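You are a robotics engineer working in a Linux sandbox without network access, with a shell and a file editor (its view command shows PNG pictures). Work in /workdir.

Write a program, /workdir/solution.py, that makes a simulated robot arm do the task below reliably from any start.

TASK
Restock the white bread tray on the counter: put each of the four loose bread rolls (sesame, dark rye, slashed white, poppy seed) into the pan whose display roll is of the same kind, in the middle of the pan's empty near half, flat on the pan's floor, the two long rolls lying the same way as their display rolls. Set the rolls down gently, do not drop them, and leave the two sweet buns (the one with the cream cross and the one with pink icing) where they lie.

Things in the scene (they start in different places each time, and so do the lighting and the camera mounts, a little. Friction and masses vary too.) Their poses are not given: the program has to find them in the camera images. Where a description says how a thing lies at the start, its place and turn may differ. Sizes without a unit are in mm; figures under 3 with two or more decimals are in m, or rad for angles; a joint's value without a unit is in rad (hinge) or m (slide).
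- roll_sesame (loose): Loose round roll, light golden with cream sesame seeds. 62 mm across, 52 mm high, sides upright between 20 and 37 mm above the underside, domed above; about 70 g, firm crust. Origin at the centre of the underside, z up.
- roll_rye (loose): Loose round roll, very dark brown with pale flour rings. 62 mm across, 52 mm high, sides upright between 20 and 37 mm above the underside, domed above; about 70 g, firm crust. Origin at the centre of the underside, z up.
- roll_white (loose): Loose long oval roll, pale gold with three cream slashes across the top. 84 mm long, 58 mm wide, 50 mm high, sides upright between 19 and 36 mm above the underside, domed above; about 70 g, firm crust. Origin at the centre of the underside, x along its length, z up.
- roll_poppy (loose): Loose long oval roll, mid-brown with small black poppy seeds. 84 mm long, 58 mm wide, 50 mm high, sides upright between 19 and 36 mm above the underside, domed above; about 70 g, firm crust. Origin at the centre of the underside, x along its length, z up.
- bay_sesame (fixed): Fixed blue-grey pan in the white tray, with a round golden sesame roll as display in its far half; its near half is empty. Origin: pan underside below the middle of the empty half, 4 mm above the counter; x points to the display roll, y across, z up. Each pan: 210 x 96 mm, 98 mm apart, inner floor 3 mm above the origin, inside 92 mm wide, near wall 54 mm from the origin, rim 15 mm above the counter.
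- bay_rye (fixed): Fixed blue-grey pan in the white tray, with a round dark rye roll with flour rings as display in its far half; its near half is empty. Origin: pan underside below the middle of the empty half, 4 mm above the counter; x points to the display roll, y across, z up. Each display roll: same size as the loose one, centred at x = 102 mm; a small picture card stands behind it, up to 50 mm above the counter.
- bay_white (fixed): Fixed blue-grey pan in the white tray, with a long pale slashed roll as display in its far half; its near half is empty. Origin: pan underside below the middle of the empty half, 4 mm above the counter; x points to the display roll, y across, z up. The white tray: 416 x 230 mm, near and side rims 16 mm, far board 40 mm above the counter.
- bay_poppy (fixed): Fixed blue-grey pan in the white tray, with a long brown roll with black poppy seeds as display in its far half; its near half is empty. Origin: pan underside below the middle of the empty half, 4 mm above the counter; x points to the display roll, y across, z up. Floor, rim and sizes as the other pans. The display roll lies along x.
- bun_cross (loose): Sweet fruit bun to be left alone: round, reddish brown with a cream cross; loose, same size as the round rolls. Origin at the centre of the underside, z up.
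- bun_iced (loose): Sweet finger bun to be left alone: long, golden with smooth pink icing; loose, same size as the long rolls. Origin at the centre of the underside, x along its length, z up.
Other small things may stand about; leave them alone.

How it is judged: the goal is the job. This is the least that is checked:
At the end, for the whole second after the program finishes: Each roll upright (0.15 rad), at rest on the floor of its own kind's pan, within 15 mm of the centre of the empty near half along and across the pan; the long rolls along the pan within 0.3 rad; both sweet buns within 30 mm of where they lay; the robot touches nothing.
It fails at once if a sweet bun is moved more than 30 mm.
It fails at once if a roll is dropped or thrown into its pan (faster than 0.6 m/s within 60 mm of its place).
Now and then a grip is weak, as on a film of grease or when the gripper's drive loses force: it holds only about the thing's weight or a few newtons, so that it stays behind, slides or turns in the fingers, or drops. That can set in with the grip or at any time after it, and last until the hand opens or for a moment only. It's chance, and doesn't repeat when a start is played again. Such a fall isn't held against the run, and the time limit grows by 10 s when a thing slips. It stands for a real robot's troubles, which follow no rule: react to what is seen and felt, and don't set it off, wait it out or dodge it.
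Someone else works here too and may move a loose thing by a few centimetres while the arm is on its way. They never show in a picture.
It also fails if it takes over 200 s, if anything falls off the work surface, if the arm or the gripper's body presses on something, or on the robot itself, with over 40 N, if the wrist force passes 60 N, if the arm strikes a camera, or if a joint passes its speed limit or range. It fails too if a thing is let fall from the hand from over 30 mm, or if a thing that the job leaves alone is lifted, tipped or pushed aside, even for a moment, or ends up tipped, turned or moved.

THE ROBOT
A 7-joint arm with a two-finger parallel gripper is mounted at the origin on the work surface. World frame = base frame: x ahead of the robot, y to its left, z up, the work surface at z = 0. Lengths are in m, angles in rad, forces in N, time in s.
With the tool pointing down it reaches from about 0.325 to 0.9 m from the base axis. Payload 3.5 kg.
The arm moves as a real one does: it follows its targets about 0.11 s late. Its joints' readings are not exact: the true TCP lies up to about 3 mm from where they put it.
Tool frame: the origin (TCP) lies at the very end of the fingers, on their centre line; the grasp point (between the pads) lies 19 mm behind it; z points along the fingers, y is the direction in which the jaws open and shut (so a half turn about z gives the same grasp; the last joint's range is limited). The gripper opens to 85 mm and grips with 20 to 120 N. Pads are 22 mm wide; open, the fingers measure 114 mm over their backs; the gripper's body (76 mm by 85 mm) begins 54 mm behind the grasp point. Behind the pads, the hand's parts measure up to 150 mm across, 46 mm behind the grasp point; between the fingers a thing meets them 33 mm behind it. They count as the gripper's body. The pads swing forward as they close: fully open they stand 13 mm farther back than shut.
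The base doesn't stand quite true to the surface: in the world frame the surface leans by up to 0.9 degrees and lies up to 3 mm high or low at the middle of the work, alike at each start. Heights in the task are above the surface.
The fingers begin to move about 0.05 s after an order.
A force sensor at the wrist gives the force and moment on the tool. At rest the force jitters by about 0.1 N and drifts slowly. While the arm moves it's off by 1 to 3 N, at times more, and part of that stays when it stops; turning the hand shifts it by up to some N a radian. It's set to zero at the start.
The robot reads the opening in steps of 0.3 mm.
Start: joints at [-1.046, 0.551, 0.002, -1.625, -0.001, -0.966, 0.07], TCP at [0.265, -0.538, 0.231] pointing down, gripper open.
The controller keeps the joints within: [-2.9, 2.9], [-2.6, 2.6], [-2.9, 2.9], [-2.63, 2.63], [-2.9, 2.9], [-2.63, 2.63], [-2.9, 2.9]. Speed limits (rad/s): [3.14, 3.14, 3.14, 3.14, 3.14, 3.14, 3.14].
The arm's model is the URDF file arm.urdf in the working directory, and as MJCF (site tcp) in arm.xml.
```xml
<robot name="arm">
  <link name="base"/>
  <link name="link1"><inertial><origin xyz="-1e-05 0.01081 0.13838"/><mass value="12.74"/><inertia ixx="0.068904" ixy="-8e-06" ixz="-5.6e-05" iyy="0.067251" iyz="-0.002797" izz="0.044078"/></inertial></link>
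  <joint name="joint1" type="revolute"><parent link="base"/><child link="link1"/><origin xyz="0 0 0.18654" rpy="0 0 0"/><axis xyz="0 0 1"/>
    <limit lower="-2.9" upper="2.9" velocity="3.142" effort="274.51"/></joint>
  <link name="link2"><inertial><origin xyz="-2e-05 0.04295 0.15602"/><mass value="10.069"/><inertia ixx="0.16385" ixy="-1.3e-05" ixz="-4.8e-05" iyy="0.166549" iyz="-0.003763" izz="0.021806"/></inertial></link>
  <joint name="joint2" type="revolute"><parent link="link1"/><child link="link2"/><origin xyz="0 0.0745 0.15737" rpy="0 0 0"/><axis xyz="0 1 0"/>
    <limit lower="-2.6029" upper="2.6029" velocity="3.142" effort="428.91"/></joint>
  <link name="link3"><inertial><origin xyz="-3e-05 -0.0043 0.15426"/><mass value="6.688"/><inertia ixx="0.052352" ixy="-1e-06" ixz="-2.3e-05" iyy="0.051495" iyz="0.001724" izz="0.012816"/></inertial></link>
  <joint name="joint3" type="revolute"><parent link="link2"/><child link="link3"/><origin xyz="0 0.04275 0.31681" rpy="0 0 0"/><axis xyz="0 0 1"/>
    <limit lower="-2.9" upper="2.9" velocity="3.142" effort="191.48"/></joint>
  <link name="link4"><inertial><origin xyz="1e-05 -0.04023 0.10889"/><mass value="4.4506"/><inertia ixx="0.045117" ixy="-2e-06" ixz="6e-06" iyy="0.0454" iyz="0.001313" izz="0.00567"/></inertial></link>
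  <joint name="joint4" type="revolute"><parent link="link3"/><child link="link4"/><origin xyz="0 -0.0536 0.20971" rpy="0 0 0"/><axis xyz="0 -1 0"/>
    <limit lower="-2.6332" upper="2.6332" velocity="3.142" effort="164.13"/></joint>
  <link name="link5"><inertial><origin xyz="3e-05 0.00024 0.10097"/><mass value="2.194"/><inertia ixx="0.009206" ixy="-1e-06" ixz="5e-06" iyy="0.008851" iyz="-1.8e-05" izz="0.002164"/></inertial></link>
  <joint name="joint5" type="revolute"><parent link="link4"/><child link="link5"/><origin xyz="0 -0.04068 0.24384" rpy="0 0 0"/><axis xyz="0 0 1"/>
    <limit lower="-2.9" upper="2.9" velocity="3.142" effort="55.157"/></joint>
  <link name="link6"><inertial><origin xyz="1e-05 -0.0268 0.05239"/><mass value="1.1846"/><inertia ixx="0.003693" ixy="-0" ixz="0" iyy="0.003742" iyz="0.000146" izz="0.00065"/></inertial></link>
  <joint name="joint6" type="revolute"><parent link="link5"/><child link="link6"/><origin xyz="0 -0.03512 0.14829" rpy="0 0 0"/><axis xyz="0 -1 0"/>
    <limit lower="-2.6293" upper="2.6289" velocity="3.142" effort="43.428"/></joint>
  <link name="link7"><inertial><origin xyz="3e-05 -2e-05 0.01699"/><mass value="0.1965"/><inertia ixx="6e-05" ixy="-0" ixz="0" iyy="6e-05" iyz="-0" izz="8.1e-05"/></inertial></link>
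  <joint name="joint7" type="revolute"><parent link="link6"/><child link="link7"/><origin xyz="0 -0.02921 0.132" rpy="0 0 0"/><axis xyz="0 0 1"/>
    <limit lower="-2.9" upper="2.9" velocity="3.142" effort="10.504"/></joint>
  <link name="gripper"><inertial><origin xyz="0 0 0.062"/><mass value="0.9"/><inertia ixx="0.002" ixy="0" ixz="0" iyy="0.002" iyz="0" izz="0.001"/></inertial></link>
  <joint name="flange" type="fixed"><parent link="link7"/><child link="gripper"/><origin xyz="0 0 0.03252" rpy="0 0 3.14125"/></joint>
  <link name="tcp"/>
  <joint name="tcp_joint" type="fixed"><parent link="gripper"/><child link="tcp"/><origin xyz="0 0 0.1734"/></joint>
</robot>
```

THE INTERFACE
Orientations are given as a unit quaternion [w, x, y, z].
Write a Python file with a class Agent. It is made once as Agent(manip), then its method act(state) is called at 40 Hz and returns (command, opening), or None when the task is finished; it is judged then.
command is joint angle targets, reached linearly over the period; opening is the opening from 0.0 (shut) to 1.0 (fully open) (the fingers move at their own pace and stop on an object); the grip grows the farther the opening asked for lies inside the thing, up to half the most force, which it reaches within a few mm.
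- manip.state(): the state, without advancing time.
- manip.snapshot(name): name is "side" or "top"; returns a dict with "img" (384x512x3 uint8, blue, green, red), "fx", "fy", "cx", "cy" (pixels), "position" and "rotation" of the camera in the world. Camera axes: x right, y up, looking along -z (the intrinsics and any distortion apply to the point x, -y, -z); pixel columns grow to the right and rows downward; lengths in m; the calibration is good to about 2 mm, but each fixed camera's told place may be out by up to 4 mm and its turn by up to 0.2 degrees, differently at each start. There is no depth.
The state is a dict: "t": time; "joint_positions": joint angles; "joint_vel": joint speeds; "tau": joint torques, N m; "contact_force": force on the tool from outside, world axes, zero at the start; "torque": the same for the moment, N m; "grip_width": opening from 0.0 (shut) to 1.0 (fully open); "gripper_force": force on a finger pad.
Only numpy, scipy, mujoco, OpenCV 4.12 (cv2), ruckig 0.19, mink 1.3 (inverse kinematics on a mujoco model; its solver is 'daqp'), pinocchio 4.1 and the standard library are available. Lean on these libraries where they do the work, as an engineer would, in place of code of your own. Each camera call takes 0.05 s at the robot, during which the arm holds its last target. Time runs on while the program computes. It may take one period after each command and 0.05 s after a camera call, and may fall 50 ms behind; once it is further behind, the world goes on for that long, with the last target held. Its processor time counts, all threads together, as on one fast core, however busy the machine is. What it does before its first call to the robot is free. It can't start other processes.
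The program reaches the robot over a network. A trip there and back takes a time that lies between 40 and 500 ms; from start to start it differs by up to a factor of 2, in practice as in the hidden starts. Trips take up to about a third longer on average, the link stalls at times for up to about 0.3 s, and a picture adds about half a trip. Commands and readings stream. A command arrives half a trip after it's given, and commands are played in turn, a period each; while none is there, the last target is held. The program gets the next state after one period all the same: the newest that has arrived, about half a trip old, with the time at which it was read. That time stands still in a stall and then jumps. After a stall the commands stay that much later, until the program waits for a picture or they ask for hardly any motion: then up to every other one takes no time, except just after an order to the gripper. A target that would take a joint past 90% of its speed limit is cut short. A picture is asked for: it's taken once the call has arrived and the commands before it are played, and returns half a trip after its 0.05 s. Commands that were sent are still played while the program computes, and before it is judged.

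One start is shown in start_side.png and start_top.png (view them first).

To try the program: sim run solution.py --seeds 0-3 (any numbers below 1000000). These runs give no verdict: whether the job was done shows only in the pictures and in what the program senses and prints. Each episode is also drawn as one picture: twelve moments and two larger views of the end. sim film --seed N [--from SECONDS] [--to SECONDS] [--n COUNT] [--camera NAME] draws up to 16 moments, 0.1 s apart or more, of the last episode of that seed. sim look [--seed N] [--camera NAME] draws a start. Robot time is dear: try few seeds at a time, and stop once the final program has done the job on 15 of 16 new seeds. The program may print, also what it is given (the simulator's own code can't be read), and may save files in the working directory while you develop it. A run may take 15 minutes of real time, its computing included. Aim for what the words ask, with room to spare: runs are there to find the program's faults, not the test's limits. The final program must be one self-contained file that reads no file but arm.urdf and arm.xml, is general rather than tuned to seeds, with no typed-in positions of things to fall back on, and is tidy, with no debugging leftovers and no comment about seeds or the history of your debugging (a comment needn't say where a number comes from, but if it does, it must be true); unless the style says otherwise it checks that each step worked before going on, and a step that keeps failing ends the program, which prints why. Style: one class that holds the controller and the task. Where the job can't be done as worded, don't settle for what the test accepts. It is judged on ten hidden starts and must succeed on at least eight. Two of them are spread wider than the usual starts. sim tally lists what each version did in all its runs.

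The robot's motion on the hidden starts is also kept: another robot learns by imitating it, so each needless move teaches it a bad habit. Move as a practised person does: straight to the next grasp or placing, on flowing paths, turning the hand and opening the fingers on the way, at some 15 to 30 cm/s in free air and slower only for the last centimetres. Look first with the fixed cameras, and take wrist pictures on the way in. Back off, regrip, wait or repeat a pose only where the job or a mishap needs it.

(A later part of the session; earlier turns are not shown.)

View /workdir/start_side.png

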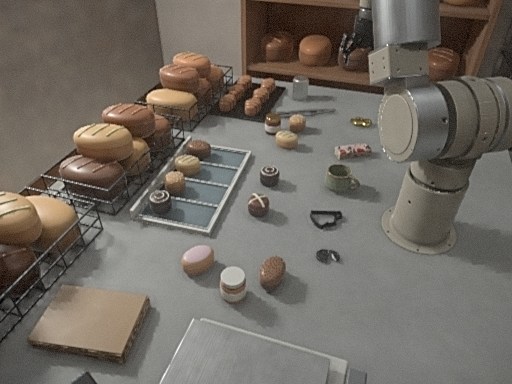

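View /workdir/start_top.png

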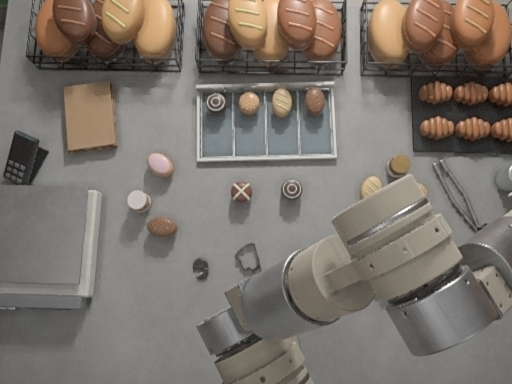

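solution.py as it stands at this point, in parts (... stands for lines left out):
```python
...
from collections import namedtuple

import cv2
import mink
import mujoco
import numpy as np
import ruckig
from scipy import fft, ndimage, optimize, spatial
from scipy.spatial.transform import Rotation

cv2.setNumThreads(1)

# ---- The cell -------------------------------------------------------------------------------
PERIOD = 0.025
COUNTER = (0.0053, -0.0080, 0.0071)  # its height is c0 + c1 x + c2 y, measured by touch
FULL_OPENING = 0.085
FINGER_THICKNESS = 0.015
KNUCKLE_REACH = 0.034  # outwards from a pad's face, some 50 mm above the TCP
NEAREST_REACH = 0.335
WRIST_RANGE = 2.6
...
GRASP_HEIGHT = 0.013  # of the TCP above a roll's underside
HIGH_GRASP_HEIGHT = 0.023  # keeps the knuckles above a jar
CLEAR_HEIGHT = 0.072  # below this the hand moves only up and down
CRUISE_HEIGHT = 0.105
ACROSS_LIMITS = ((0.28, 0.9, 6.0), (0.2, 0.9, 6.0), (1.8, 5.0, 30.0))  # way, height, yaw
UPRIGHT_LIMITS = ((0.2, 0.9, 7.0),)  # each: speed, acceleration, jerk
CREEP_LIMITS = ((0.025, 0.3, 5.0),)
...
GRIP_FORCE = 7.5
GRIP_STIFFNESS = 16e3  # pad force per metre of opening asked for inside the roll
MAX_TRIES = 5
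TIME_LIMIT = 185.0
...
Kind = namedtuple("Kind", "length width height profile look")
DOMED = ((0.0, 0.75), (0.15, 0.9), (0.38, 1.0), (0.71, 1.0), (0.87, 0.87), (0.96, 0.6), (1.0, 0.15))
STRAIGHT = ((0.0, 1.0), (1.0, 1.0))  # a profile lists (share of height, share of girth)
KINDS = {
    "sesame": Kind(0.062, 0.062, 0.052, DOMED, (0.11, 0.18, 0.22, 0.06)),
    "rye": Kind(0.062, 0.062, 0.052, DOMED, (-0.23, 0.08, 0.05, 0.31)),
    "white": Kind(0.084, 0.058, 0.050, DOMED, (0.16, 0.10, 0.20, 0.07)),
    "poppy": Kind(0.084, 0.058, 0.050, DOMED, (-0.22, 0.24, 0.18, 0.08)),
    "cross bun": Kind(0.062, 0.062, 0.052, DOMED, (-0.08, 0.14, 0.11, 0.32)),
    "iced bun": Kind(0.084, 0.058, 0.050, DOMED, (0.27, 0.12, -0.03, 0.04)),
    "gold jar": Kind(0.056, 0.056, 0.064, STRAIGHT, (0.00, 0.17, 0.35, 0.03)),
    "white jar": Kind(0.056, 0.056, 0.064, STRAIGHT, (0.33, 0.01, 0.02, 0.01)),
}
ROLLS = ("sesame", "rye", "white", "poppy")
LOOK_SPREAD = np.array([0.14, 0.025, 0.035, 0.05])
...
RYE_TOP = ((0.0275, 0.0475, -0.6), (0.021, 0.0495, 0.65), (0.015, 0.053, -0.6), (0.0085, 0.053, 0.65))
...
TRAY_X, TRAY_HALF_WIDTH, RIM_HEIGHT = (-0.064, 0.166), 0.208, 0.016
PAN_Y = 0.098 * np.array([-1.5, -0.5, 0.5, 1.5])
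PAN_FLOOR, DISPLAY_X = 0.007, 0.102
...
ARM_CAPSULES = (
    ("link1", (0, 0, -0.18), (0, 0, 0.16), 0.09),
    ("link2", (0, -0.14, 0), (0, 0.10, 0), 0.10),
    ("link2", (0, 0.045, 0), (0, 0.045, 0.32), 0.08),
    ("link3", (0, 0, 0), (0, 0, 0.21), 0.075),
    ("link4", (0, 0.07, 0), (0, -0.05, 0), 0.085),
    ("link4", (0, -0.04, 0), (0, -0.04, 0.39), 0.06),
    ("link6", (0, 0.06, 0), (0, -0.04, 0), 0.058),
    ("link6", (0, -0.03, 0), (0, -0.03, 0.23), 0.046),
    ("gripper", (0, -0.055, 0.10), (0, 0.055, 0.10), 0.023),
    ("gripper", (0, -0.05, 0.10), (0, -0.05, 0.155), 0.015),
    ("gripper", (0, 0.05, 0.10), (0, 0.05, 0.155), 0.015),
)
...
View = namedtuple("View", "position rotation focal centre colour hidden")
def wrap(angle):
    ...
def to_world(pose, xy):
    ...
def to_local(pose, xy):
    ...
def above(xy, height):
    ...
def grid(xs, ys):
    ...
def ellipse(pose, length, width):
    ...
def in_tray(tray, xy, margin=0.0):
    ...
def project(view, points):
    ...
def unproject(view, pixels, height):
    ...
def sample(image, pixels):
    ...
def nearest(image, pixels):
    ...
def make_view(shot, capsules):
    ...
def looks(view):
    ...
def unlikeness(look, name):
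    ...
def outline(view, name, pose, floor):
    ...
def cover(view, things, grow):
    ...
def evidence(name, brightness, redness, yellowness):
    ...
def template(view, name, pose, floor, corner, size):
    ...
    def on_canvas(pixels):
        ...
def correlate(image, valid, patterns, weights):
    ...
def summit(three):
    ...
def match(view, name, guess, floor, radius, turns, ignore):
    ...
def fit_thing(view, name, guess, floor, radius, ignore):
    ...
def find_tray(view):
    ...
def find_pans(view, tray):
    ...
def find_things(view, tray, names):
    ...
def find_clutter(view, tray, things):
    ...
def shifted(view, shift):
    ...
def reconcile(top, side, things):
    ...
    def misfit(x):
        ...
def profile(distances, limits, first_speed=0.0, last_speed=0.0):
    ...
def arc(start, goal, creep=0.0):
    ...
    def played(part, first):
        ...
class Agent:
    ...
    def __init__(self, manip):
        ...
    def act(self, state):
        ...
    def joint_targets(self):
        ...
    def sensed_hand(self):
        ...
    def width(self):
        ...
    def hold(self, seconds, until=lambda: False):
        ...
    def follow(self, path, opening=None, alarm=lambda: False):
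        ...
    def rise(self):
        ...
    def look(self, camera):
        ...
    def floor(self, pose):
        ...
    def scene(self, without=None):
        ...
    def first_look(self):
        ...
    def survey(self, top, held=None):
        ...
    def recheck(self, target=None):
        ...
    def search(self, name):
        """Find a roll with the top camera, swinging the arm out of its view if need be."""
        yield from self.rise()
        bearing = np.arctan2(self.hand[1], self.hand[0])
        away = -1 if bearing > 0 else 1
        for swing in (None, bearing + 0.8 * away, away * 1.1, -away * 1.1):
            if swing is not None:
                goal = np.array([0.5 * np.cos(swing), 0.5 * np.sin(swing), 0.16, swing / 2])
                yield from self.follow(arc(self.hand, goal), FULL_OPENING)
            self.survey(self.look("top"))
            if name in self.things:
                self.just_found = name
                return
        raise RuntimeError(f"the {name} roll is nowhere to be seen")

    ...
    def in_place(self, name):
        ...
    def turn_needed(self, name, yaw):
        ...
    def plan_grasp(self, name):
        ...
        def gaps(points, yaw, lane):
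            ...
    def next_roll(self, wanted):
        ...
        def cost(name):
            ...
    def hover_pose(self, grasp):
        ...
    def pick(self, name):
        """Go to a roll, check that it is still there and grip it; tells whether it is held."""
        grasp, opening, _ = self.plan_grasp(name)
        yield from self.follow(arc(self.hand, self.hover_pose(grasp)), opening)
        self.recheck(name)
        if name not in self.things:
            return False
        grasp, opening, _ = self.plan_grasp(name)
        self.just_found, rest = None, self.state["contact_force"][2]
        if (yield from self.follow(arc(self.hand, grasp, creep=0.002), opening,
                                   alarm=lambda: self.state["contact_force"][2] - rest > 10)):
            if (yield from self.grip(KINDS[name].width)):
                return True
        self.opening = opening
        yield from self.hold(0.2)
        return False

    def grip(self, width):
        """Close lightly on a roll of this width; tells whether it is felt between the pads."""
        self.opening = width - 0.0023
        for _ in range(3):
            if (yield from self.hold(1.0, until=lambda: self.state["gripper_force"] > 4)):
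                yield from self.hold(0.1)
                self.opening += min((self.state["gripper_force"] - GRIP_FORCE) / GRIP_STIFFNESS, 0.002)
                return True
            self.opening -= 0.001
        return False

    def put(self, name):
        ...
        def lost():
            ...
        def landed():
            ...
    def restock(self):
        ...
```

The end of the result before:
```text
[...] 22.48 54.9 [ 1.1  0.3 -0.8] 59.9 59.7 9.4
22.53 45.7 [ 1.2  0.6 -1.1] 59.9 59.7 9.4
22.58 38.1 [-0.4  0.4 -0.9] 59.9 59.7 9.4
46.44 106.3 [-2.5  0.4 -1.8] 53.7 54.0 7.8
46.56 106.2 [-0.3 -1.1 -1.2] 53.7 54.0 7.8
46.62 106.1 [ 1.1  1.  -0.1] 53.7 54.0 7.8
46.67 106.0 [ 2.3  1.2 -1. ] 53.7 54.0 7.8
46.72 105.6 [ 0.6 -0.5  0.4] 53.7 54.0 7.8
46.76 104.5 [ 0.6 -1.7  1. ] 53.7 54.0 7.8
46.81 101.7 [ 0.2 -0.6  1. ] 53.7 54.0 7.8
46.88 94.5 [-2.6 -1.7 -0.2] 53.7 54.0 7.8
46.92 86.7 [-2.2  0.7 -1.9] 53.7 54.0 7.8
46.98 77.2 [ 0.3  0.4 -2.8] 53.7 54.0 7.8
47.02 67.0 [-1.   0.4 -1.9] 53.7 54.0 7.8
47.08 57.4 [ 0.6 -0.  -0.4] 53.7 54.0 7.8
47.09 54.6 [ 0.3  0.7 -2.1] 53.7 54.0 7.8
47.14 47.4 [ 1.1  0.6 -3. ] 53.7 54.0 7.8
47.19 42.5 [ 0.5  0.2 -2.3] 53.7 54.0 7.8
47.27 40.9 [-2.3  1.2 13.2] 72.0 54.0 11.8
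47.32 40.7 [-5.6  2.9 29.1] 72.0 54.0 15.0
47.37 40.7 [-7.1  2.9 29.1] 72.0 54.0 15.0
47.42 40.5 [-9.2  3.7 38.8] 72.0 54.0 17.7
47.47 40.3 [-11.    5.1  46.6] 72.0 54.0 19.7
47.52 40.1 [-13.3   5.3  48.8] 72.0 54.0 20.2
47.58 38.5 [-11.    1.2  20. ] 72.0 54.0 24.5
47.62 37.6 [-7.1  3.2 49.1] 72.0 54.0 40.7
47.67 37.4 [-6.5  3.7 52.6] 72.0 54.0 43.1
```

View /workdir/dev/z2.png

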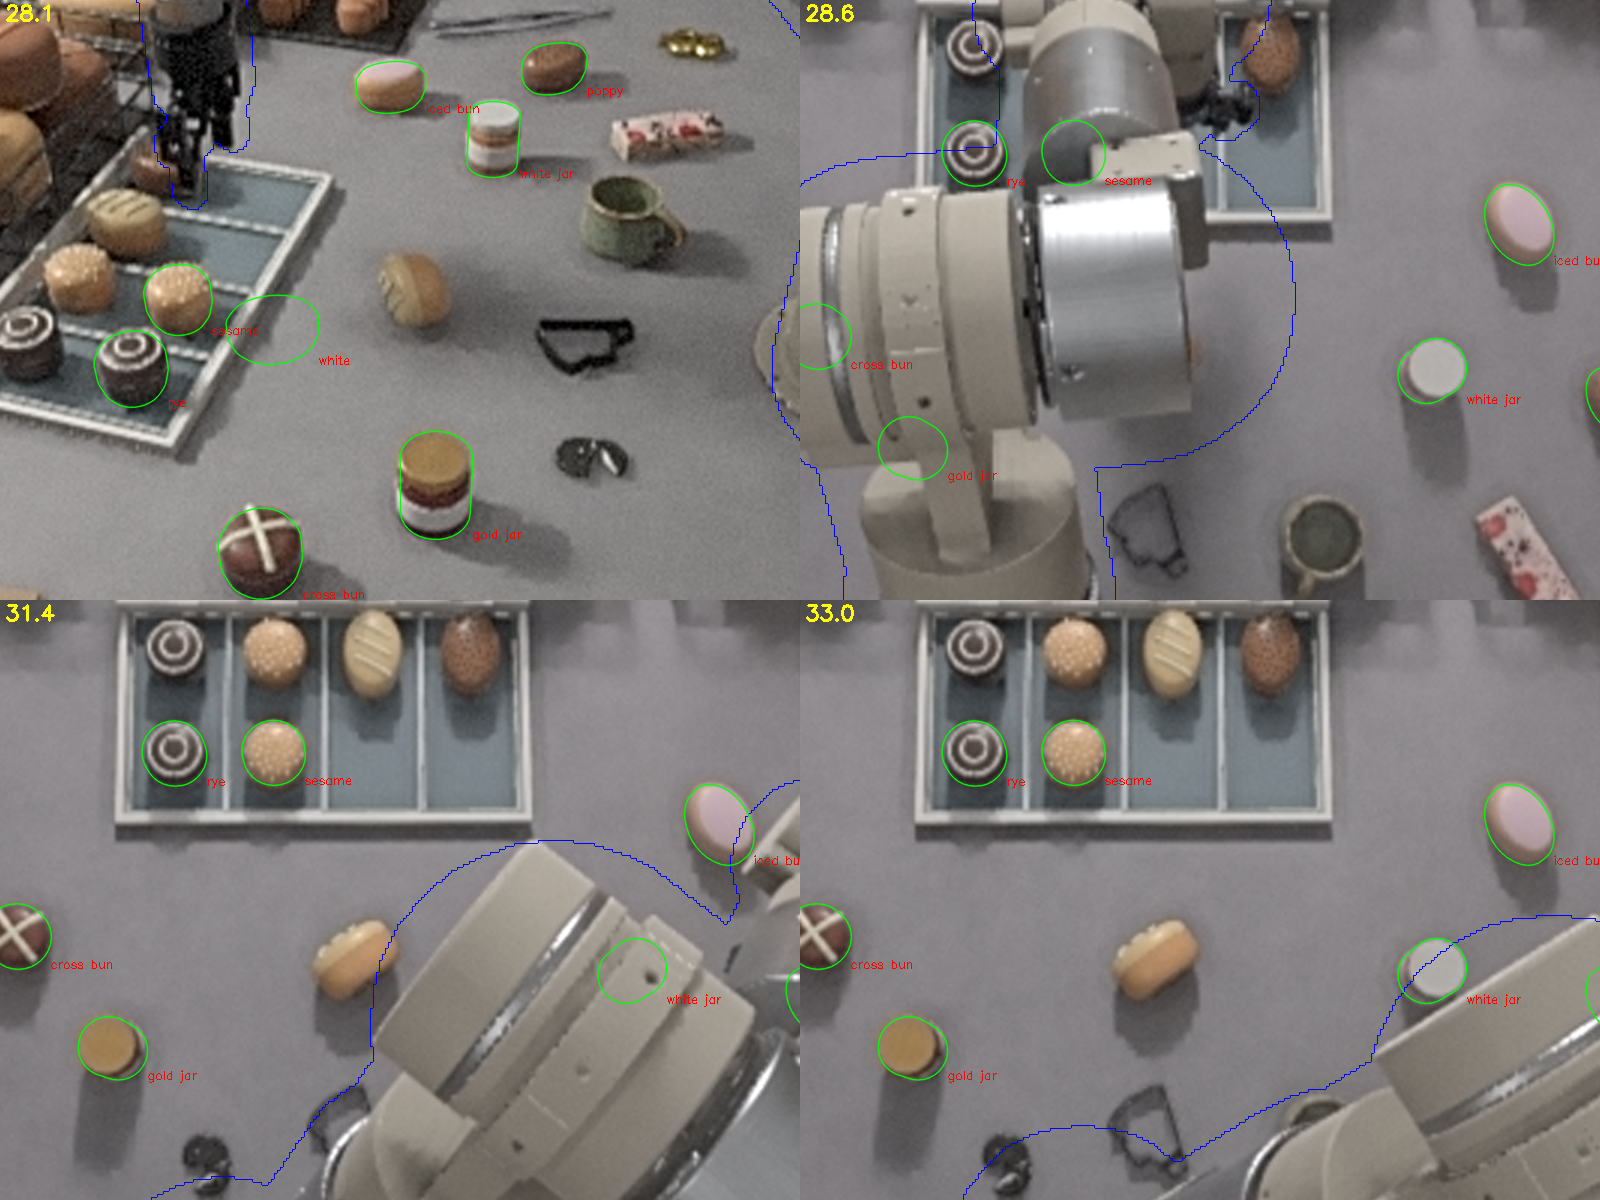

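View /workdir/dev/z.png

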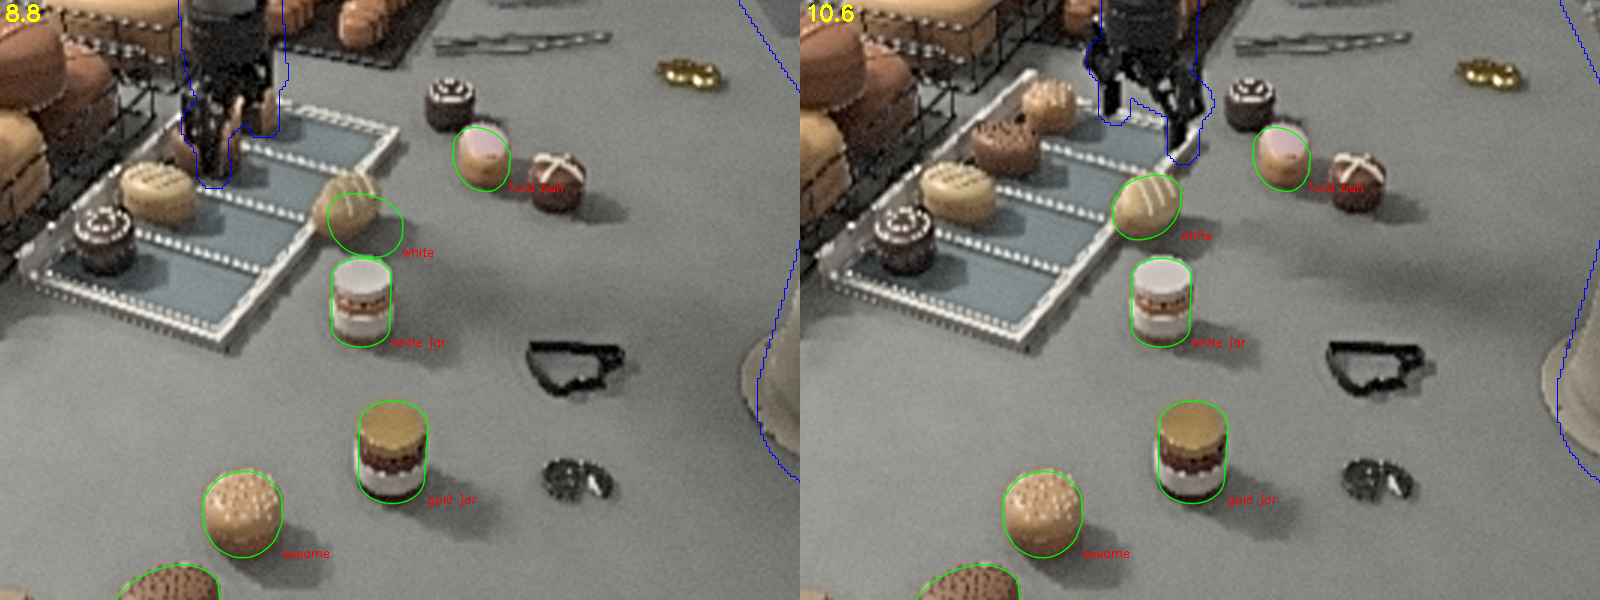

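```bash
cd /workdir; python - <<'E'
s=open('solution.py').read()
def rep(a,b):
    global s
    assert s.count(a)==1,(s.count(a),a); s=s.replace(a,b)
rep("self.grip(KINDS[name].width)","self.grip(name)")
rep('''    def grip(self, width):
        """Close lightly on a roll of this width; tells whether it is felt between the pads."""
        self.opening = width - 0.0023
''','''    def grip(self, name):
        """Close lightly on a roll; tells whether it is felt between the pads."""
        self.opening = KINDS[name].width - 0.0023
''')
rep('''                self.opening += min((self.state["gripper_force"] - GRIP_FORCE) / GRIP_STIFFNESS, 0.002)
''','''                force = self.state["gripper_force"]
                if force < 45:
                    self.opening += (force - GRIP_FORCE) / GRIP_STIFFNESS
                else:  # wider than it should be, so it lies askew
                    self.opening = self.width() + 0.0018
                    self.unsure.add(name)
''')
rep("roll is nowhere to be seen","roll is out of sight or no longer upright")
rep("from scipy import fft, ndimage, optimize, spatial","from scipy import fft, ndimage, optimize")
open('solution.py','w').write(s)
import sys; sys.path.insert(0,'.')
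from solution import *
a=Agent(None); a.commanded.update(np.array([0,.551,.002,-1.625,0,-.966,.07]))
for z in(.013,.105,.16):
  for r in(.45,.33,.3,.28,.26,.24,.85):
    a.hand=np.array([r,0,z,0])
    for _ in range(20): q=a.joint_targets()
    a.state={'joint_positions':q}; print(z,r,q.round(2),(np.linalg.norm((a.sensed_hand()-a.hand)[:3])*1e3).round(1))
E
cat solution.py; awk 'length>120' solution.py | wc -l
```

```text
0.013 0.45 [ 0.09  0.74  0.   -2.16 -0.   -0.24  0.09] 0.0
0.013 0.33 [ 0.13  0.7  -0.   -2.47  0.    0.03  0.13] 0.0
0.013 0.3 [ 0.14  0.71 -0.   -2.55 -0.    0.12  0.14] 0.0
0.013 0.28 [ 0.15  0.72  0.   -2.6  -0.    0.18  0.15] 0.0
0.013 0.26 [ 0.16  0.73  0.   -2.63  0.04  0.21  0.12] 2.7
0.013 0.24 [ 0.19  0.72  0.01 -2.63  0.17  0.18  0.03] 8.4
0.013 0.85 [-0.13  1.83 -0.17  2.63  2.9  -2.63 -2.9 ] 527.9
0.105 0.45 [-0.07  1.94 -0.21  2.63  2.9  -2.63 -2.9 ] 154.4
0.105 0.33 [-0.03  2.04 -0.22  2.63  2.9  -2.63 -2.9 ] 105.3
0.105 0.3 [-0.01  2.07 -0.22  2.63  2.9  -2.63 -2.9 ] 106.2
0.105 0.28 [ 0.    2.09 -0.22  2.63  2.9  -2.63 -2.9 ] 109.9
0.105 0.26 [ 0.01  2.08 -0.22  2.63  2.9  -2.59 -2.9 ] 114.5
0.105 0.24 [ 0.03  2.07 -0.22  2.63  2.9  -2.55 -2.9 ] 119.5
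0.105 0.85 [-0.13  1.75 -0.16  2.63  2.9  -2.63 -2.9 ] 500.7
0.16 0.45 [-0.07  1.87 -0.18  2.52  2.9  -2.63 -2.9 ] 146.2
0.16 0.33 [-0.02  1.95 -0.19  2.53  2.9  -2.63 -2.9 ] 108.4
0.16 0.3 [-0.01  1.96 -0.2   2.56  2.9  -2.59 -2.9 ] 113.2
0.16 0.28 [-0.    1.91 -0.21  2.62  2.9  -2.49 -2.9 ] 115.8
0.16 0.26 [ 0.01  1.89 -0.22  2.63  2.9  -2.43 -2.9 ] 119.4
0.16 0.24 [ 0.03  1.87 -0.22  2.63  2.9  -2.39 -2.9 ] 123.9
0.16 0.85 [-0.13  1.71 -0.16  2.63  2.9  -2.63 -2.9 ] 489.0
"""Restock a bread tray: put four loose rolls into the pans that display their kind.

The top camera finds the tray and the things on the counter. The side camera, which can see
under the hand, checks each roll just before it is gripped and after it has been set down.
Poses on the counter are (x, y, yaw); hand poses are (x, y, height above the counter, yaw).
"""
from collections import namedtuple

import cv2
import mink
import mujoco
import numpy as np
import ruckig
from scipy import fft, ndimage, optimize
from scipy.spatial.transform import Rotation

cv2.setNumThreads(1)

# ---- The cell -------------------------------------------------------------------------------
PERIOD = 0.025
COUNTER = (0.0053, -0.0080, 0.0071)  # its height is c0 + c1 x + c2 y, measured by touch
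FULL_OPENING = 0.085
FINGER_THICKNESS = 0.015
KNUCKLE_REACH = 0.034  # outwards from a pad's face, some 50 mm above the TCP
NEAREST_REACH = 0.335
WRIST_RANGE = 2.6

# ---- Motion and grip ------------------------------------------------------------------------
GRASP_HEIGHT = 0.013  # of the TCP above a roll's underside
HIGH_GRASP_HEIGHT = 0.023  # keeps the knuckles above a jar
CLEAR_HEIGHT = 0.072  # below this the hand moves only up and down
CRUISE_HEIGHT = 0.105
ACROSS_LIMITS = ((0.28, 0.9, 6.0), (0.2, 0.9, 6.0), (1.8, 5.0, 30.0))  # way, height, yaw
UPRIGHT_LIMITS = ((0.2, 0.9, 7.0),)  # each: speed, acceleration, jerk
CREEP_LIMITS = ((0.025, 0.3, 5.0),)
# The grip is light, so that a roll which meets the pan early slides in the fingers: force
# readings come too late to stop the stiff arm.
GRIP_FORCE = 7.5
GRIP_STIFFNESS = 16e3  # pad force per metre of opening asked for inside the roll
MAX_TRIES = 5
TIME_LIMIT = 185.0

# ---- The things -----------------------------------------------------------------------------
# look: brightness, redness, yellowness and texture of the top, as logarithms against the counter.
Kind = namedtuple("Kind", "length width height profile look")
DOMED = ((0.0, 0.75), (0.15, 0.9), (0.38, 1.0), (0.71, 1.0), (0.87, 0.87), (0.96, 0.6), (1.0, 0.15))
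STRAIGHT = ((0.0, 1.0), (1.0, 1.0))  # a profile lists (share of height, share of girth)
KINDS = {
    "sesame": Kind(0.062, 0.062, 0.052, DOMED, (0.11, 0.18, 0.22, 0.06)),
    "rye": Kind(0.062, 0.062, 0.052, DOMED, (-0.23, 0.08, 0.05, 0.31)),
    "white": Kind(0.084, 0.058, 0.050, DOMED, (0.16, 0.10, 0.20, 0.07)),
    "poppy": Kind(0.084, 0.058, 0.050, DOMED, (-0.22, 0.24, 0.18, 0.08)),
    "cross bun": Kind(0.062, 0.062, 0.052, DOMED, (-0.08, 0.14, 0.11, 0.32)),
    "iced bun": Kind(0.084, 0.058, 0.050, DOMED, (0.27, 0.12, -0.03, 0.04)),
    "gold jar": Kind(0.056, 0.056, 0.064, STRAIGHT, (0.00, 0.17, 0.35, 0.03)),
    "white jar": Kind(0.056, 0.056, 0.064, STRAIGHT, (0.33, 0.01, 0.02, 0.01)),
}
ROLLS = ("sesame", "rye", "white", "poppy")
LOOK_SPREAD = np.array([0.14, 0.025, 0.035, 0.05])
# The rye roll's flour rings as stacked discs: radius, height, darkness.
RYE_TOP = ((0.0275, 0.0475, -0.6), (0.021, 0.0495, 0.65), (0.015, 0.053, -0.6), (0.0085, 0.053, 0.65))

# The tray's frame lies midway between the pans' origins, with x towards the display rolls.
TRAY_X, TRAY_HALF_WIDTH, RIM_HEIGHT = (-0.064, 0.166), 0.208, 0.016
PAN_Y = 0.098 * np.array([-1.5, -0.5, 0.5, 1.5])
PAN_FLOOR, DISPLAY_X = 0.007, 0.102

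# Capsules that cover the arm: body, the two ends in its frame, radius.
ARM_CAPSULES = (
    ("link1", (0, 0, -0.18), (0, 0, 0.16), 0.09),
    ("link2", (0, -0.14, 0), (0, 0.10, 0), 0.10),
    ("link2", (0, 0.045, 0), (0, 0.045, 0.32), 0.08),
    ("link3", (0, 0, 0), (0, 0, 0.21), 0.075),
    ("link4", (0, 0.07, 0), (0, -0.05, 0), 0.085),
    ("link4", (0, -0.04, 0), (0, -0.04, 0.39), 0.06),
    ("link6", (0, 0.06, 0), (0, -0.04, 0), 0.058),
    ("link6", (0, -0.03, 0), (0, -0.03, 0.23), 0.046),
    ("gripper", (0, -0.055, 0.10), (0, 0.055, 0.10), 0.023),
    ("gripper", (0, -0.05, 0.10), (0, -0.05, 0.155), 0.015),
    ("gripper", (0, 0.05, 0.10), (0, 0.05, 0.155), 0.015),
)

# A picture: camera pose and intrinsics, colour channels as in Kind.look, pixels the arm hides.
View = namedtuple("View", "position rotation focal centre colour hidden")


# ---- Geometry -------------------------------------------------------------------------------
def wrap(angle):
    """The same line direction within a quarter turn of zero."""
    return (angle + np.pi / 2) % np.pi - np.pi / 2


def to_world(pose, xy):
    c, s = np.cos(pose[2]), np.sin(pose[2])
    return np.asarray(xy) @ np.array([[c, s], [-s, c]]) + pose[:2]


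def to_local(pose, xy):
    c, s = np.cos(pose[2]), np.sin(pose[2])
    return (np.asarray(xy) - pose[:2]) @ np.array([[c, -s], [s, c]])


def above(xy, height):
    """World points at a height above the counter."""
    xy = np.asarray(xy)
    return np.concatenate([xy, (COUNTER[0] + xy @ COUNTER[1:] + height)[..., None]], -1)


def grid(xs, ys):
    return np.stack(np.meshgrid(xs, ys, indexing="ij"), -1)


def ellipse(pose, length, width):
    turn = np.linspace(0, 2 * np.pi, 32, endpoint=False)
    return to_world(pose, np.c_[length * np.cos(turn), width * np.sin(turn)] / 2)


def in_tray(tray, xy, margin=0.0):
    x, y = np.moveaxis(to_local(tray, xy), -1, 0)
    return (x > TRAY_X[0] - margin) & (x < TRAY_X[1] + margin) & (abs(y) < TRAY_HALF_WIDTH + margin)


def project(view, points):
    local = (points - view.position) @ view.rotation
    return view.centre + view.focal * local[..., :2] * (-1, 1) / local[..., 2:]


def unproject(view, pixels, height):
    """Where the pixels' rays reach a height above the counter."""
    flat = (np.asarray(pixels) - view.centre) / view.focal * (1, -1)
    rays = np.concatenate([flat, -np.ones_like(flat[..., :1])], -1) @ view.rotation.T
    normal = np.array([-COUNTER[1], -COUNTER[2], 1.0])
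    reach = (COUNTER[0] + height - view.position @ normal) / (rays @ normal)
    return view.position[:2] + rays[..., :2] * reach[..., None]


def sample(image, pixels):
    return ndimage.map_coordinates(image, np.moveaxis(pixels, -1, 0)[::-1], order=1, mode="nearest")


def nearest(image, pixels):
    cols, rows = np.moveaxis(np.int32(np.round(pixels)), -1, 0)
    return image[rows.clip(0, image.shape[0] - 1), cols.clip(0, image.shape[1] - 1)]


# ---- Vision ---------------------------------------------------------------------------------
def make_view(shot, capsules):
    rotation = Rotation.from_quat(shot["rotation"], scalar_first=True).as_matrix()
    view = View(np.array(shot["position"]), rotation, np.array([shot["fx"], shot["fy"]]),
                np.array([shot["cx"], shot["cy"]]), None, np.zeros(shot["img"].shape[:2], np.uint8))
    for ends, radius in capsules:
        depth = -((ends - view.position) @ rotation)[:, 2]
        rim = [ellipse(np.r_[pixel, 0], size, size)
               for pixel, size in zip(project(view, ends), 2 * radius * shot["fx"] / depth)]
        cv2.fillConvexPoly(view.hidden, cv2.convexHull(np.int32(np.round(np.vstack(rim)))), 1)
    blue, green, red = cv2.split(cv2.log(shot["img"].astype(np.float32) + 8))
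    colour = cv2.merge([(blue + green + red) / 3, red - green, green - blue])
    spots = project(view, above(grid(np.linspace(0.25, 0.6, 25), np.linspace(-0.45, 0.45, 50)), 0))
    spots = spots[nearest(view.hidden, spots) == 0]
    return view._replace(colour=colour - np.median(nearest(colour, spots), axis=0))


def looks(view):
    """Kind.look around every pixel of the top view."""
    mean, square = cv2.blur(view.colour, (11, 11)), cv2.blur(view.colour[..., 0] ** 2, (11, 11))
    return np.dstack([mean, np.sqrt(np.maximum(square - mean[..., 0] ** 2, 0))])


def unlikeness(look, name):
    return np.linalg.norm((look - KINDS[name].look) / LOOK_SPREAD, axis=-1)


def outline(view, name, pose, floor):
    """The silhouette of a thing that stands at a height above the counter, in pixels."""
    kind = KINDS[name]
    rings = [above(ellipse(pose, kind.length * girth, kind.width * girth), floor + kind.height * share)
             for share, girth in kind.profile]
    return cv2.convexHull(np.float32(project(view, np.vstack(rings))))[:, 0]


def cover(view, things, grow):
    """Mask of the pixels taken by things, given as (name, pose, floor)."""
    mask = np.zeros_like(view.hidden)
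    for thing in things:
        cv2.fillConvexPoly(mask, np.int32(np.round(outline(view, *thing))), 1)
    return cv2.dilate(mask, np.ones((3, 3)), iterations=grow)


def evidence(name, brightness, redness, yellowness):
    """An image that is 0 on the counter and 1 on the body of a thing of this kind."""
    if name == "rye":
        return np.clip(0.75 * redness - brightness, -0.3, 1.1)
    if name == "white jar":
        return np.clip(brightness / 0.3, 0, 1)
    if name == "iced bun":
        return np.clip(redness / KINDS[name].look[1], 0, 1)
    look = KINDS[name].look
    warmth = (redness + yellowness) * np.exp((brightness - look[0]) / 2)
    return np.clip(warmth / (0.85 * (look[1] + look[2])), 0, 1)


def template(view, name, pose, floor, corner, size):
    """The evidence a thing should give in a square window, and the pixels that count."""
    zoom = 4
    canvas = np.zeros((size * zoom, size * zoom), np.float32)

    def on_canvas(pixels):
        return np.int32(np.round(((pixels - corner + 0.5) * zoom - 0.5) * 16))

    kind = KINDS[name]
    if kind.profile is STRAIGHT:
        shape = project(view, above(ellipse(pose, kind.length, kind.width), floor + kind.height))
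    else:
        shape = outline(view, name, pose, floor)
    cv2.fillConvexPoly(canvas, on_canvas(shape), 1.0, shift=4)
    margin = 1 if name == "rye" else 3
    near = cv2.dilate(canvas[zoom // 2::zoom, zoom // 2::zoom], np.ones((3, 3)), iterations=margin)
    if name == "rye":
        for radius, height, shade in RYE_TOP:
            disc = project(view, above(ellipse(pose, 2 * radius, 2 * radius), floor + height))
            cv2.fillConvexPoly(canvas, on_canvas(disc), shade, shift=4)
    image = cv2.resize(canvas, (size, size), interpolation=cv2.INTER_AREA)
    return cv2.GaussianBlur(image, (3, 3), 0.6), near


def correlate(image, valid, patterns, weights):
    """Normalised correlation of each pattern over the valid pixels; low where most are hidden."""
    shape = (fft.next_fast_len(len(image), True),) * 2
    shifts = len(image) - patterns.shape[-1] + 1
    i0, i1, i2 = (fft.rfft2(valid * image ** power, shape) for power in range(3))
    p0, p1, p2 = (fft.rfft2(weights * patterns ** power, shape).conj() for power in range(3))
    count, *sums = (fft.irfft2(a * b, shape)[:, :shifts, :shifts]
                    for a, b in ((i0, p0), (i1, p0), (i0, p1), (i2, p0), (i0, p2), (i1, p1)))
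    mean_i, mean_p, square_i, square_p, joint = sums / np.maximum(count, 1)
    spread = np.maximum(square_i - mean_i ** 2, 0.05) * np.maximum(square_p - mean_p ** 2, 0.07)
    seen = count / weights.sum(axis=(1, 2), keepdims=True)
    return (joint - mean_i * mean_p) / np.sqrt(spread) * np.minimum(seen / 0.5, 1)


def summit(three):
    """Offset of the peak of the parabola through three values."""
    bend = three[0] - 2 * three[1] + three[2]
    return float(np.clip((three[0] - three[2]) / (2 * bend), -1, 1)) if bend < 0 else 0.0


def match(view, name, guess, floor, radius, turns, ignore):
    """The best pose within a radius of the guess, turned by one of the angles, and its score."""
    kind, pose = KINDS[name], np.array(guess, float)
    turns = turns if kind.length > kind.width else np.zeros(1)
    middle = floor + kind.height / 2
    point = above(pose[:2], middle)
    pixel, scale = project(view, point), view.focal[0] / ((view.position - point) @ view.rotation[:, 2])
    half, span = int(0.056 * scale) + 4, int(radius * scale) + 2
    centre, steps = np.round(pixel), np.arange(-half - span, half + span + 1)
    window = centre + grid(steps, steps)[..., ::-1]
    drawn = [template(view, name, pose + (0, 0, turn), floor, centre - half, 2 * half + 1) for turn in turns]
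    scores = correlate(evidence(name, *nearest(view.colour, window).transpose(2, 0, 1)),
                       nearest(ignore, window) == 0, *np.swapaxes(drawn, 0, 1))
    shifts = window[half:-half, half:-half] - centre
    allowed = np.linalg.norm(unproject(view, pixel + shifts, middle) - pose[:2], axis=-1) < radius
    allowed &= abs(shifts).max(-1) < span
    k, row, col = np.unravel_index(np.argmax(np.where(allowed, scores, -1)), scores.shape)
    fine = summit(scores[k, row, col - 1:col + 2]), summit(scores[k, row - 1:row + 2, col])
    pose[:2] = unproject(view, pixel + shifts[row, col] + fine, middle)
    pose[2] += turns[k]
    if 0 < k < len(turns) - 1:
        pose[2] += summit(scores[k - 1:k + 2].max(axis=(1, 2))) * (turns[1] - turns[0])
    return pose, float(scores[k, row, col])


def fit_thing(view, name, guess, floor, radius, ignore):
    """A thing's pose near a guess, however it is turned, and its score."""
    pose, _ = match(view, name, guess, floor, radius, np.arange(-4, 4) * np.pi / 8, ignore)
    return match(view, name, pose, floor, 0.01, np.arange(-2, 3) * 0.12, ignore)


def find_tray(view):
    """The tray's pose from the top view, by its blue pans and white rims, and a score."""
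    step = 0.004
    xs, ys = np.arange(0.25, 1.0, step), np.arange(-0.65, 0.65, step)
    pixels = project(view, above(grid(xs, ys), RIM_HEIGHT))
    brightness, redness, _ = cv2.split(view.colour)
    blueness = np.clip(-redness / 0.08, 0, 1) * (brightness > -0.7)
    plan, best = sample(blueness, pixels), (-1.0, None)
    offsets = grid(np.arange(-45, 46) * step, np.arange(-65, 66) * step)
    for yaw in np.arange(-0.6, 0.61, 0.06):
        x, y = np.moveaxis(to_local(np.array([0, 0, yaw]), offsets), -1, 0)
        pans = (x > -0.052) & (x < 0.07) & (abs(y[..., None] - PAN_Y).min(-1) < 0.044)
< truncated lines 310-469 >
...de, self.tray, self.pans, self.things = None, None, {}, {}
        self.tries = dict.fromkeys(ROLLS, 0)
        self.just_found = None  # a roll that the top camera was sent to find, until it is touched
        self.unsure = set()  # rolls whose final pose the top camera must confirm
        self.confirmed = set()  # rolls that the top camera has seen in their places
        self.places, self.cluttered, self.surveyed = None, False, False
        self.script = self.restock()

    def act(self, state):
        self.state = state
        try:
            if state["t"] > TIME_LIMIT:
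                raise RuntimeError("out of time")
            next(self.script)
        except StopIteration:
            return None
        except RuntimeError as reason:
            print(f"Giving up: {reason}")
            return None
        return self.joint_targets(), self.opening / FULL_OPENING

    # -- Arm
    def joint_targets(self):
        c, s = np.cos(self.hand[3]), np.sin(self.hand[3])
        pointing_down = mink.SO3.from_matrix(np.array([[c, s, 0], [s, -c, 0], [0, 0, -1]]))
        position = above(self.hand[:2], self.hand[2])
        self.reach_task.set_target(mink.SE3.from_rotation_and_translation(pointing_down, position))
        for _ in range(2):
            step = mink.solve_ik(self.commanded, [self.reach_task, self.elbow_task], 1.0, "daqp",
                                 damping=1e-6, limits=self.limits)
            self.commanded.integrate_inplace(step, 1.0)
        return self.commanded.q.copy()

    def sensed_hand(self):
        self.sensed.qpos[:] = self.state["joint_positions"]
        mujoco.mj_kinematics(self.model, self.sensed)
        site = self.sensed.site("tcp")
        height = site.xpos[2] - above(site.xpos[:2], 0.0)[2]
        return np.r_[site.xpos[:2], height, np.arctan2(site.xmat[3], site.xmat[0])]

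    def width(self):
        return self.state["grip_width"] * FULL_OPENING

    def hold(self, seconds, until=lambda: False):
        """Keep still for a time or until a condition is met; tells whether it was met."""
        for _ in range(round(seconds / PERIOD)):
            if until():
                return True
            yield
        return until()

    def follow(self, path, opening=None, alarm=lambda: False):
        """Follow a path, setting the opening once the fingers are clear; brake on an alarm."""
        for tick, self.hand in enumerate(path):
            if opening is not None and self.hand[2] > CLEAR_HEIGHT:
                self.opening = opening
            yield
            if alarm():
                for at in tick + np.cumsum(np.linspace(1, 0, 12)):
                    self.hand = np.array([np.interp(at, range(len(path)), column) for column in path.T])
                    yield
                return False
        return True

    def rise(self):
        yield from self.follow(arc(self.hand, np.r_[self.hand[:2], max(self.hand[2], CRUISE_HEIGHT), self.hand[3]]))

    # -- Seeing
    def look(self, camera):
        shot = self.manip.snapshot(camera)
        self.state = self.manip.state()
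        self.sensed_hand()
        capsules = [(self.sensed.body(body).xpos + np.array(ends) @ self.sensed.body(body).xmat.reshape(3, 3).T, radius)
                    for body, *ends, radius in ARM_CAPSULES]
        return shifted(make_view(shot, capsules), self.camera_shift[camera])

    def floor(self, pose):
        return PAN_FLOOR if in_tray(self.tray, pose[:2]) else 0.0

    def scene(self, without=None):
        """Everything known to stand on the counter or in the tray, as (name, pose, floor)."""
        loose = [(name, pose, self.floor(pose)) for name, pose in self.things.items() if name != without]
        return loose + [(name, np.r_[to_world(pan, (DISPLAY_X, 0)), pan[2]], PAN_FLOOR)
                        for name, pan in self.pans.items()]

    def first_look(self):
        top, side = self.look("top"), self.look("side")
        self.tray, score = find_tray(top)
        if score < 0.5:
            raise RuntimeError("the tray is not in view")
        self.pans = find_pans(top, self.tray)
        self.survey(top)
        self.camera_shift["top"], self.camera_shift["side"] = reconcile(top, side, self.scene())
        corrected = shifted(top, self.camera_shift["top"])
        for pose in (self.tray, *self.pans.values(), *self.things.values()):
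            pose[:2] = unproject(corrected, project(top, above(pose[:2], 0.025)), 0.025)
        self.first_side = shifted(side, self.camera_shift["side"])
        self.state = self.manip.state()
        self.commanded.update(np.array(self.state["joint_positions"]))
        self.hand = self.sensed_hand()

    def survey(self, top, held=None):
        """Add what the top view shows of the things not yet located."""
        found = find_things(top, self.tray, [name for name in KINDS if name not in self.things and name != held])
        self.things.update(found)
        self.confirmed.update(name for name in ROLLS if name in found and self.in_place(name))
        self.places, cluttered, seen = find_clutter(top, self.tray, self.scene())
        self.cluttered = np.where(seen, cluttered, self.cluttered)
        self.surveyed = self.surveyed | seen

    def recheck(self, target=None):
        """Compare the rolls with a side picture: follow those that moved, forget those in doubt."""
        side = self.look("side")
        for name in sorted(set(ROLLS) & set(self.things) - self.confirmed, key=lambda name: name != target):
            known, placed, floor = self.things[name], self.in_place(name), self.floor(self.things[name])
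            ignore = side.hidden | cover(side, self.scene(without=name), 1)
            if name != target and ignore[cover(side, [(name, known, floor)], 1) > 0].mean() > 0.4:
                continue
            slack, turn = (0.012, 0.2) if placed else (0.006, 0.12)
            _, unmoved = match(side, name, known, floor, slack, np.array([-turn, 0, turn]), ignore)
            pose, best = fit_thing(side, name, known, floor, 0.07, ignore)
            shift, turned = np.linalg.norm(pose[:2] - known[:2]), abs(wrap(pose[2] - known[2])) > 0.15
            moved = best > unmoved + 0.04 and (turned or shift > slack)
            if moved and shift < 0.013:  # so small a difference may be the cameras' own
                moved = best > match(self.first_side, name, pose, floor, 0.004, np.zeros(1), ignore)[1] + 0.04
            if max(best, unmoved) < 0.65:
                if name != self.just_found:
                    del self.things[name]
            elif moved and placed:
                del self.things[name]
            elif moved:
                self.things[name] = pose if turned else np.r_[pose[:2], known[2]]
                if turned:
                    self.unsure.add(name)

    def search(self, name):
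        """Find a roll with the top camera, swinging the arm out of its view if need be."""
        yield from self.rise()
        bearing = np.arctan2(self.hand[1], self.hand[0])
        away = -1 if bearing > 0 else 1
        for swing in (None, bearing + 0.8 * away, away * 1.1, -away * 1.1):
            if swing is not None:
                goal = np.array([0.5 * np.cos(swing), 0.5 * np.sin(swing), 0.16, swing / 2])
                yield from self.follow(arc(self.hand, goal), FULL_OPENING)
            self.survey(self.look("top"))
            if name in self.things:
                self.just_found = name
                return
        raise RuntimeError(f"the {name} roll is out of sight or no longer upright")

    # -- Planning
    def in_place(self, name):
        if name not in self.things:
            return False
        pose, pan = self.things[name], self.pans[name]
        return abs(to_local(pan, pose[:2])).max() < 0.01 and abs(self.turn_needed(name, pose[2])) < 0.2

    def turn_needed(self, name, yaw):
        return wrap(self.pans[name][2] - yaw) if KINDS[name].length > KINDS[name].width else 0.0

    def plan_grasp(self, name):
        """The hand's pose and opening for a roll, and the narrower gap left for a finger."""
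        pose, kind = self.things[name], KINDS[name]
        low, tall = [], [self.places[self.cluttered | ~self.surveyed]]
        for other, at, _ in self.scene(without=name):
            (low if KINDS[other].profile is DOMED else tall).append(ellipse(at, *KINDS[other][:2]))
        every, tall = np.vstack(low + tall), np.vstack(tall)

        def gaps(points, yaw, lane):
            along, across = to_local(np.r_[pose[:2], yaw], points).T
            across = across[abs(along) < lane]
            return np.array([across[across > 0].min(initial=1), -across[across < 0].max(initial=-1)]) - kind.width / 2

        if kind.length > kind.width:
            turns = wrap(pose[2] - self.tray[2]) + np.array([0, -np.pi, np.pi])
        else:
            turns = np.linspace(-np.pi / 2, np.pi / 2, 17)
        yaws = [yaw for yaw in self.tray[2] + turns if abs(np.arctan2(pose[1], pose[0]) - yaw) < WRIST_RANGE]
        yaw = max(yaws, key=lambda yaw: min(*gaps(every, yaw, 0.02), *gaps(tall, yaw, 0.026) - 0.018, 0.036)
                  - 0.004 * abs(yaw - self.tray[2]))

        # Each finger comes down the middle of its gap; the roomier side gets the rest of the opening.
        finger_gaps, knuckle_gaps = gaps(every, yaw, 0.02), gaps(tall, yaw, 0.026)
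        spare = FULL_OPENING - kind.width
        margins = np.maximum((finger_gaps - FINGER_THICKNESS) / 2, 0.006)
        margins = np.minimum(margins, np.maximum(spare - margins[::-1], spare / 2))
        height = HIGH_GRASP_HEIGHT if (knuckle_gaps < margins + KNUCKLE_REACH + 0.005).any() else GRASP_HEIGHT
        centre = to_world(np.r_[pose[:2], yaw], (0, (margins[0] - margins[1]) / 2))
        return np.r_[centre, self.floor(pose) + height, yaw], kind.width + margins.sum(), finger_gaps.min()

    def next_roll(self, wanted):
        """A mislaid roll first, else the nearest located one, leaving hemmed-in ones for later."""
        def cost(name):
            if name not in self.things:
                return -1 if self.tries[name] else np.inf
            grasp, _, gap = self.plan_grasp(name)
            blocked = any(np.linalg.norm(pose[:2] - self.pans[name][:2]) < 0.075
                          for other, pose in self.things.items() if other != name)
            return np.linalg.norm(grasp[:2] - self.hand[:2]) + 30 * max(0.032 - gap, 0) + 10 * blocked

        return min(wanted, key=cost)

    def hover_pose(self, grasp):
        """Above a roll, set back as far as the side camera needs to see it under the hand."""
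        sight = grasp[:2] - self.first_side.position[:2]
        distance = np.linalg.norm(sight)
        setback = max(0.085 - (CRUISE_HEIGHT - 0.04) * distance / self.first_side.position[2], 0)
        return np.r_[grasp[:2] + sight / distance * setback, CRUISE_HEIGHT, grasp[3]]

    # -- Steps
    def pick(self, name):
        """Go to a roll, check that it is still there and grip it; tells whether it is held."""
        grasp, opening, _ = self.plan_grasp(name)
        yield from self.follow(arc(self.hand, self.hover_pose(grasp)), opening)
        self.recheck(name)
        if name not in self.things:
            return False
        grasp, opening, _ = self.plan_grasp(name)
        self.just_found, rest = None, self.state["contact_force"][2]
        if (yield from self.follow(arc(self.hand, grasp, creep=0.002), opening,
                                   alarm=lambda: self.state["contact_force"][2] - rest > 10)):
            if (yield from self.grip(name)):
                return True
        self.opening = opening
        yield from self.hold(0.2)
        return False

    def grip(self, name):
        """Close lightly on a roll; tells whether it is felt between the pads."""
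        self.opening = KINDS[name].width - 0.0023
        for _ in range(3):
            if (yield from self.hold(1.0, until=lambda: self.state["gripper_force"] > 4)):
                yield from self.hold(0.1)
                force = self.state["gripper_force"]
                if force < 45:
                    self.opening += (force - GRIP_FORCE) / GRIP_STIFFNESS
                else:  # wider than it should be, so it lies askew
                    self.opening = self.width() + 0.0018
                    self.unsure.add(name)
                return True
            self.opening -= 0.001
        return False

    def put(self, name):
        """Carry the held roll to its pan, set it on the floor and let go; tells whether it got there."""
        pan, forces, grips = self.pans[name], [], []
        yaw = pan[2] if KINDS[name].length > KINDS[name].width else self.hand[3]

        def lost():
            forces.append(self.state["contact_force"][2])
            grips.append(self.state["gripper_force"])
            if grips[-1] > 0.25:
                self.things[name] = self.sensed_hand()[[0, 1, 3]]
            return len(grips) > 2 and max(grips[-3:]) < 0.25

        def landed():
            return self.state["contact_force"][2] - np.median(forces) > 3

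        goal = np.r_[pan[:2], self.hand[2] - self.floor(self.things[name]) + PAN_FLOOR - 0.0005, yaw]
        if not (yield from self.follow(arc(self.hand, goal, creep=0.009), alarm=lost)):
            return False
        if set(ROLLS) - set(self.things):
            self.survey(self.look("top"), held=name)
        for _ in range(3):
            yield from self.hold(1.5, until=lambda: landed() or self.sensed_hand()[2] < self.hand[2] + 0.0003)
            if (yield from self.hold(0.1, until=landed)) or self.state["gripper_force"] < 0.25:
                break
            yield from self.follow(self.hand + profile([-0.0015], CREEP_LIMITS) * (0, 0, 1, 0))
        self.opening = KINDS[name].width + 0.014
        self.things[name] = pan.copy()
        yield from self.hold(0.2)
        return True

    def restock(self):
        self.first_look()
        while True:
            if all(map(self.in_place, ROLLS)):
                yield from self.rise()
                self.recheck()
                while self.unsure:
                    self.things.pop(self.unsure.pop(), None)
            wanted = [name for name in ROLLS if not self.in_place(name)]
            if not wanted:
                return
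            name = self.next_roll(wanted)
            if name not in self.things:
                yield from self.search(name)
                continue
            self.tries[name] += 1
            if self.tries[name] > MAX_TRIES:
                raise RuntimeError(f"the {name} roll is not in its pan after {MAX_TRIES} tries")
            if (yield from self.pick(name)) and not (yield from self.put(name)):
                print(f"The {name} roll slipped out of the fingers")
                self.opening = KINDS[name].width + 0.014
                yield from self.rise()
                self.recheck(name)
                if self.in_place(name):
                    self.unsure.add(name)
0
```

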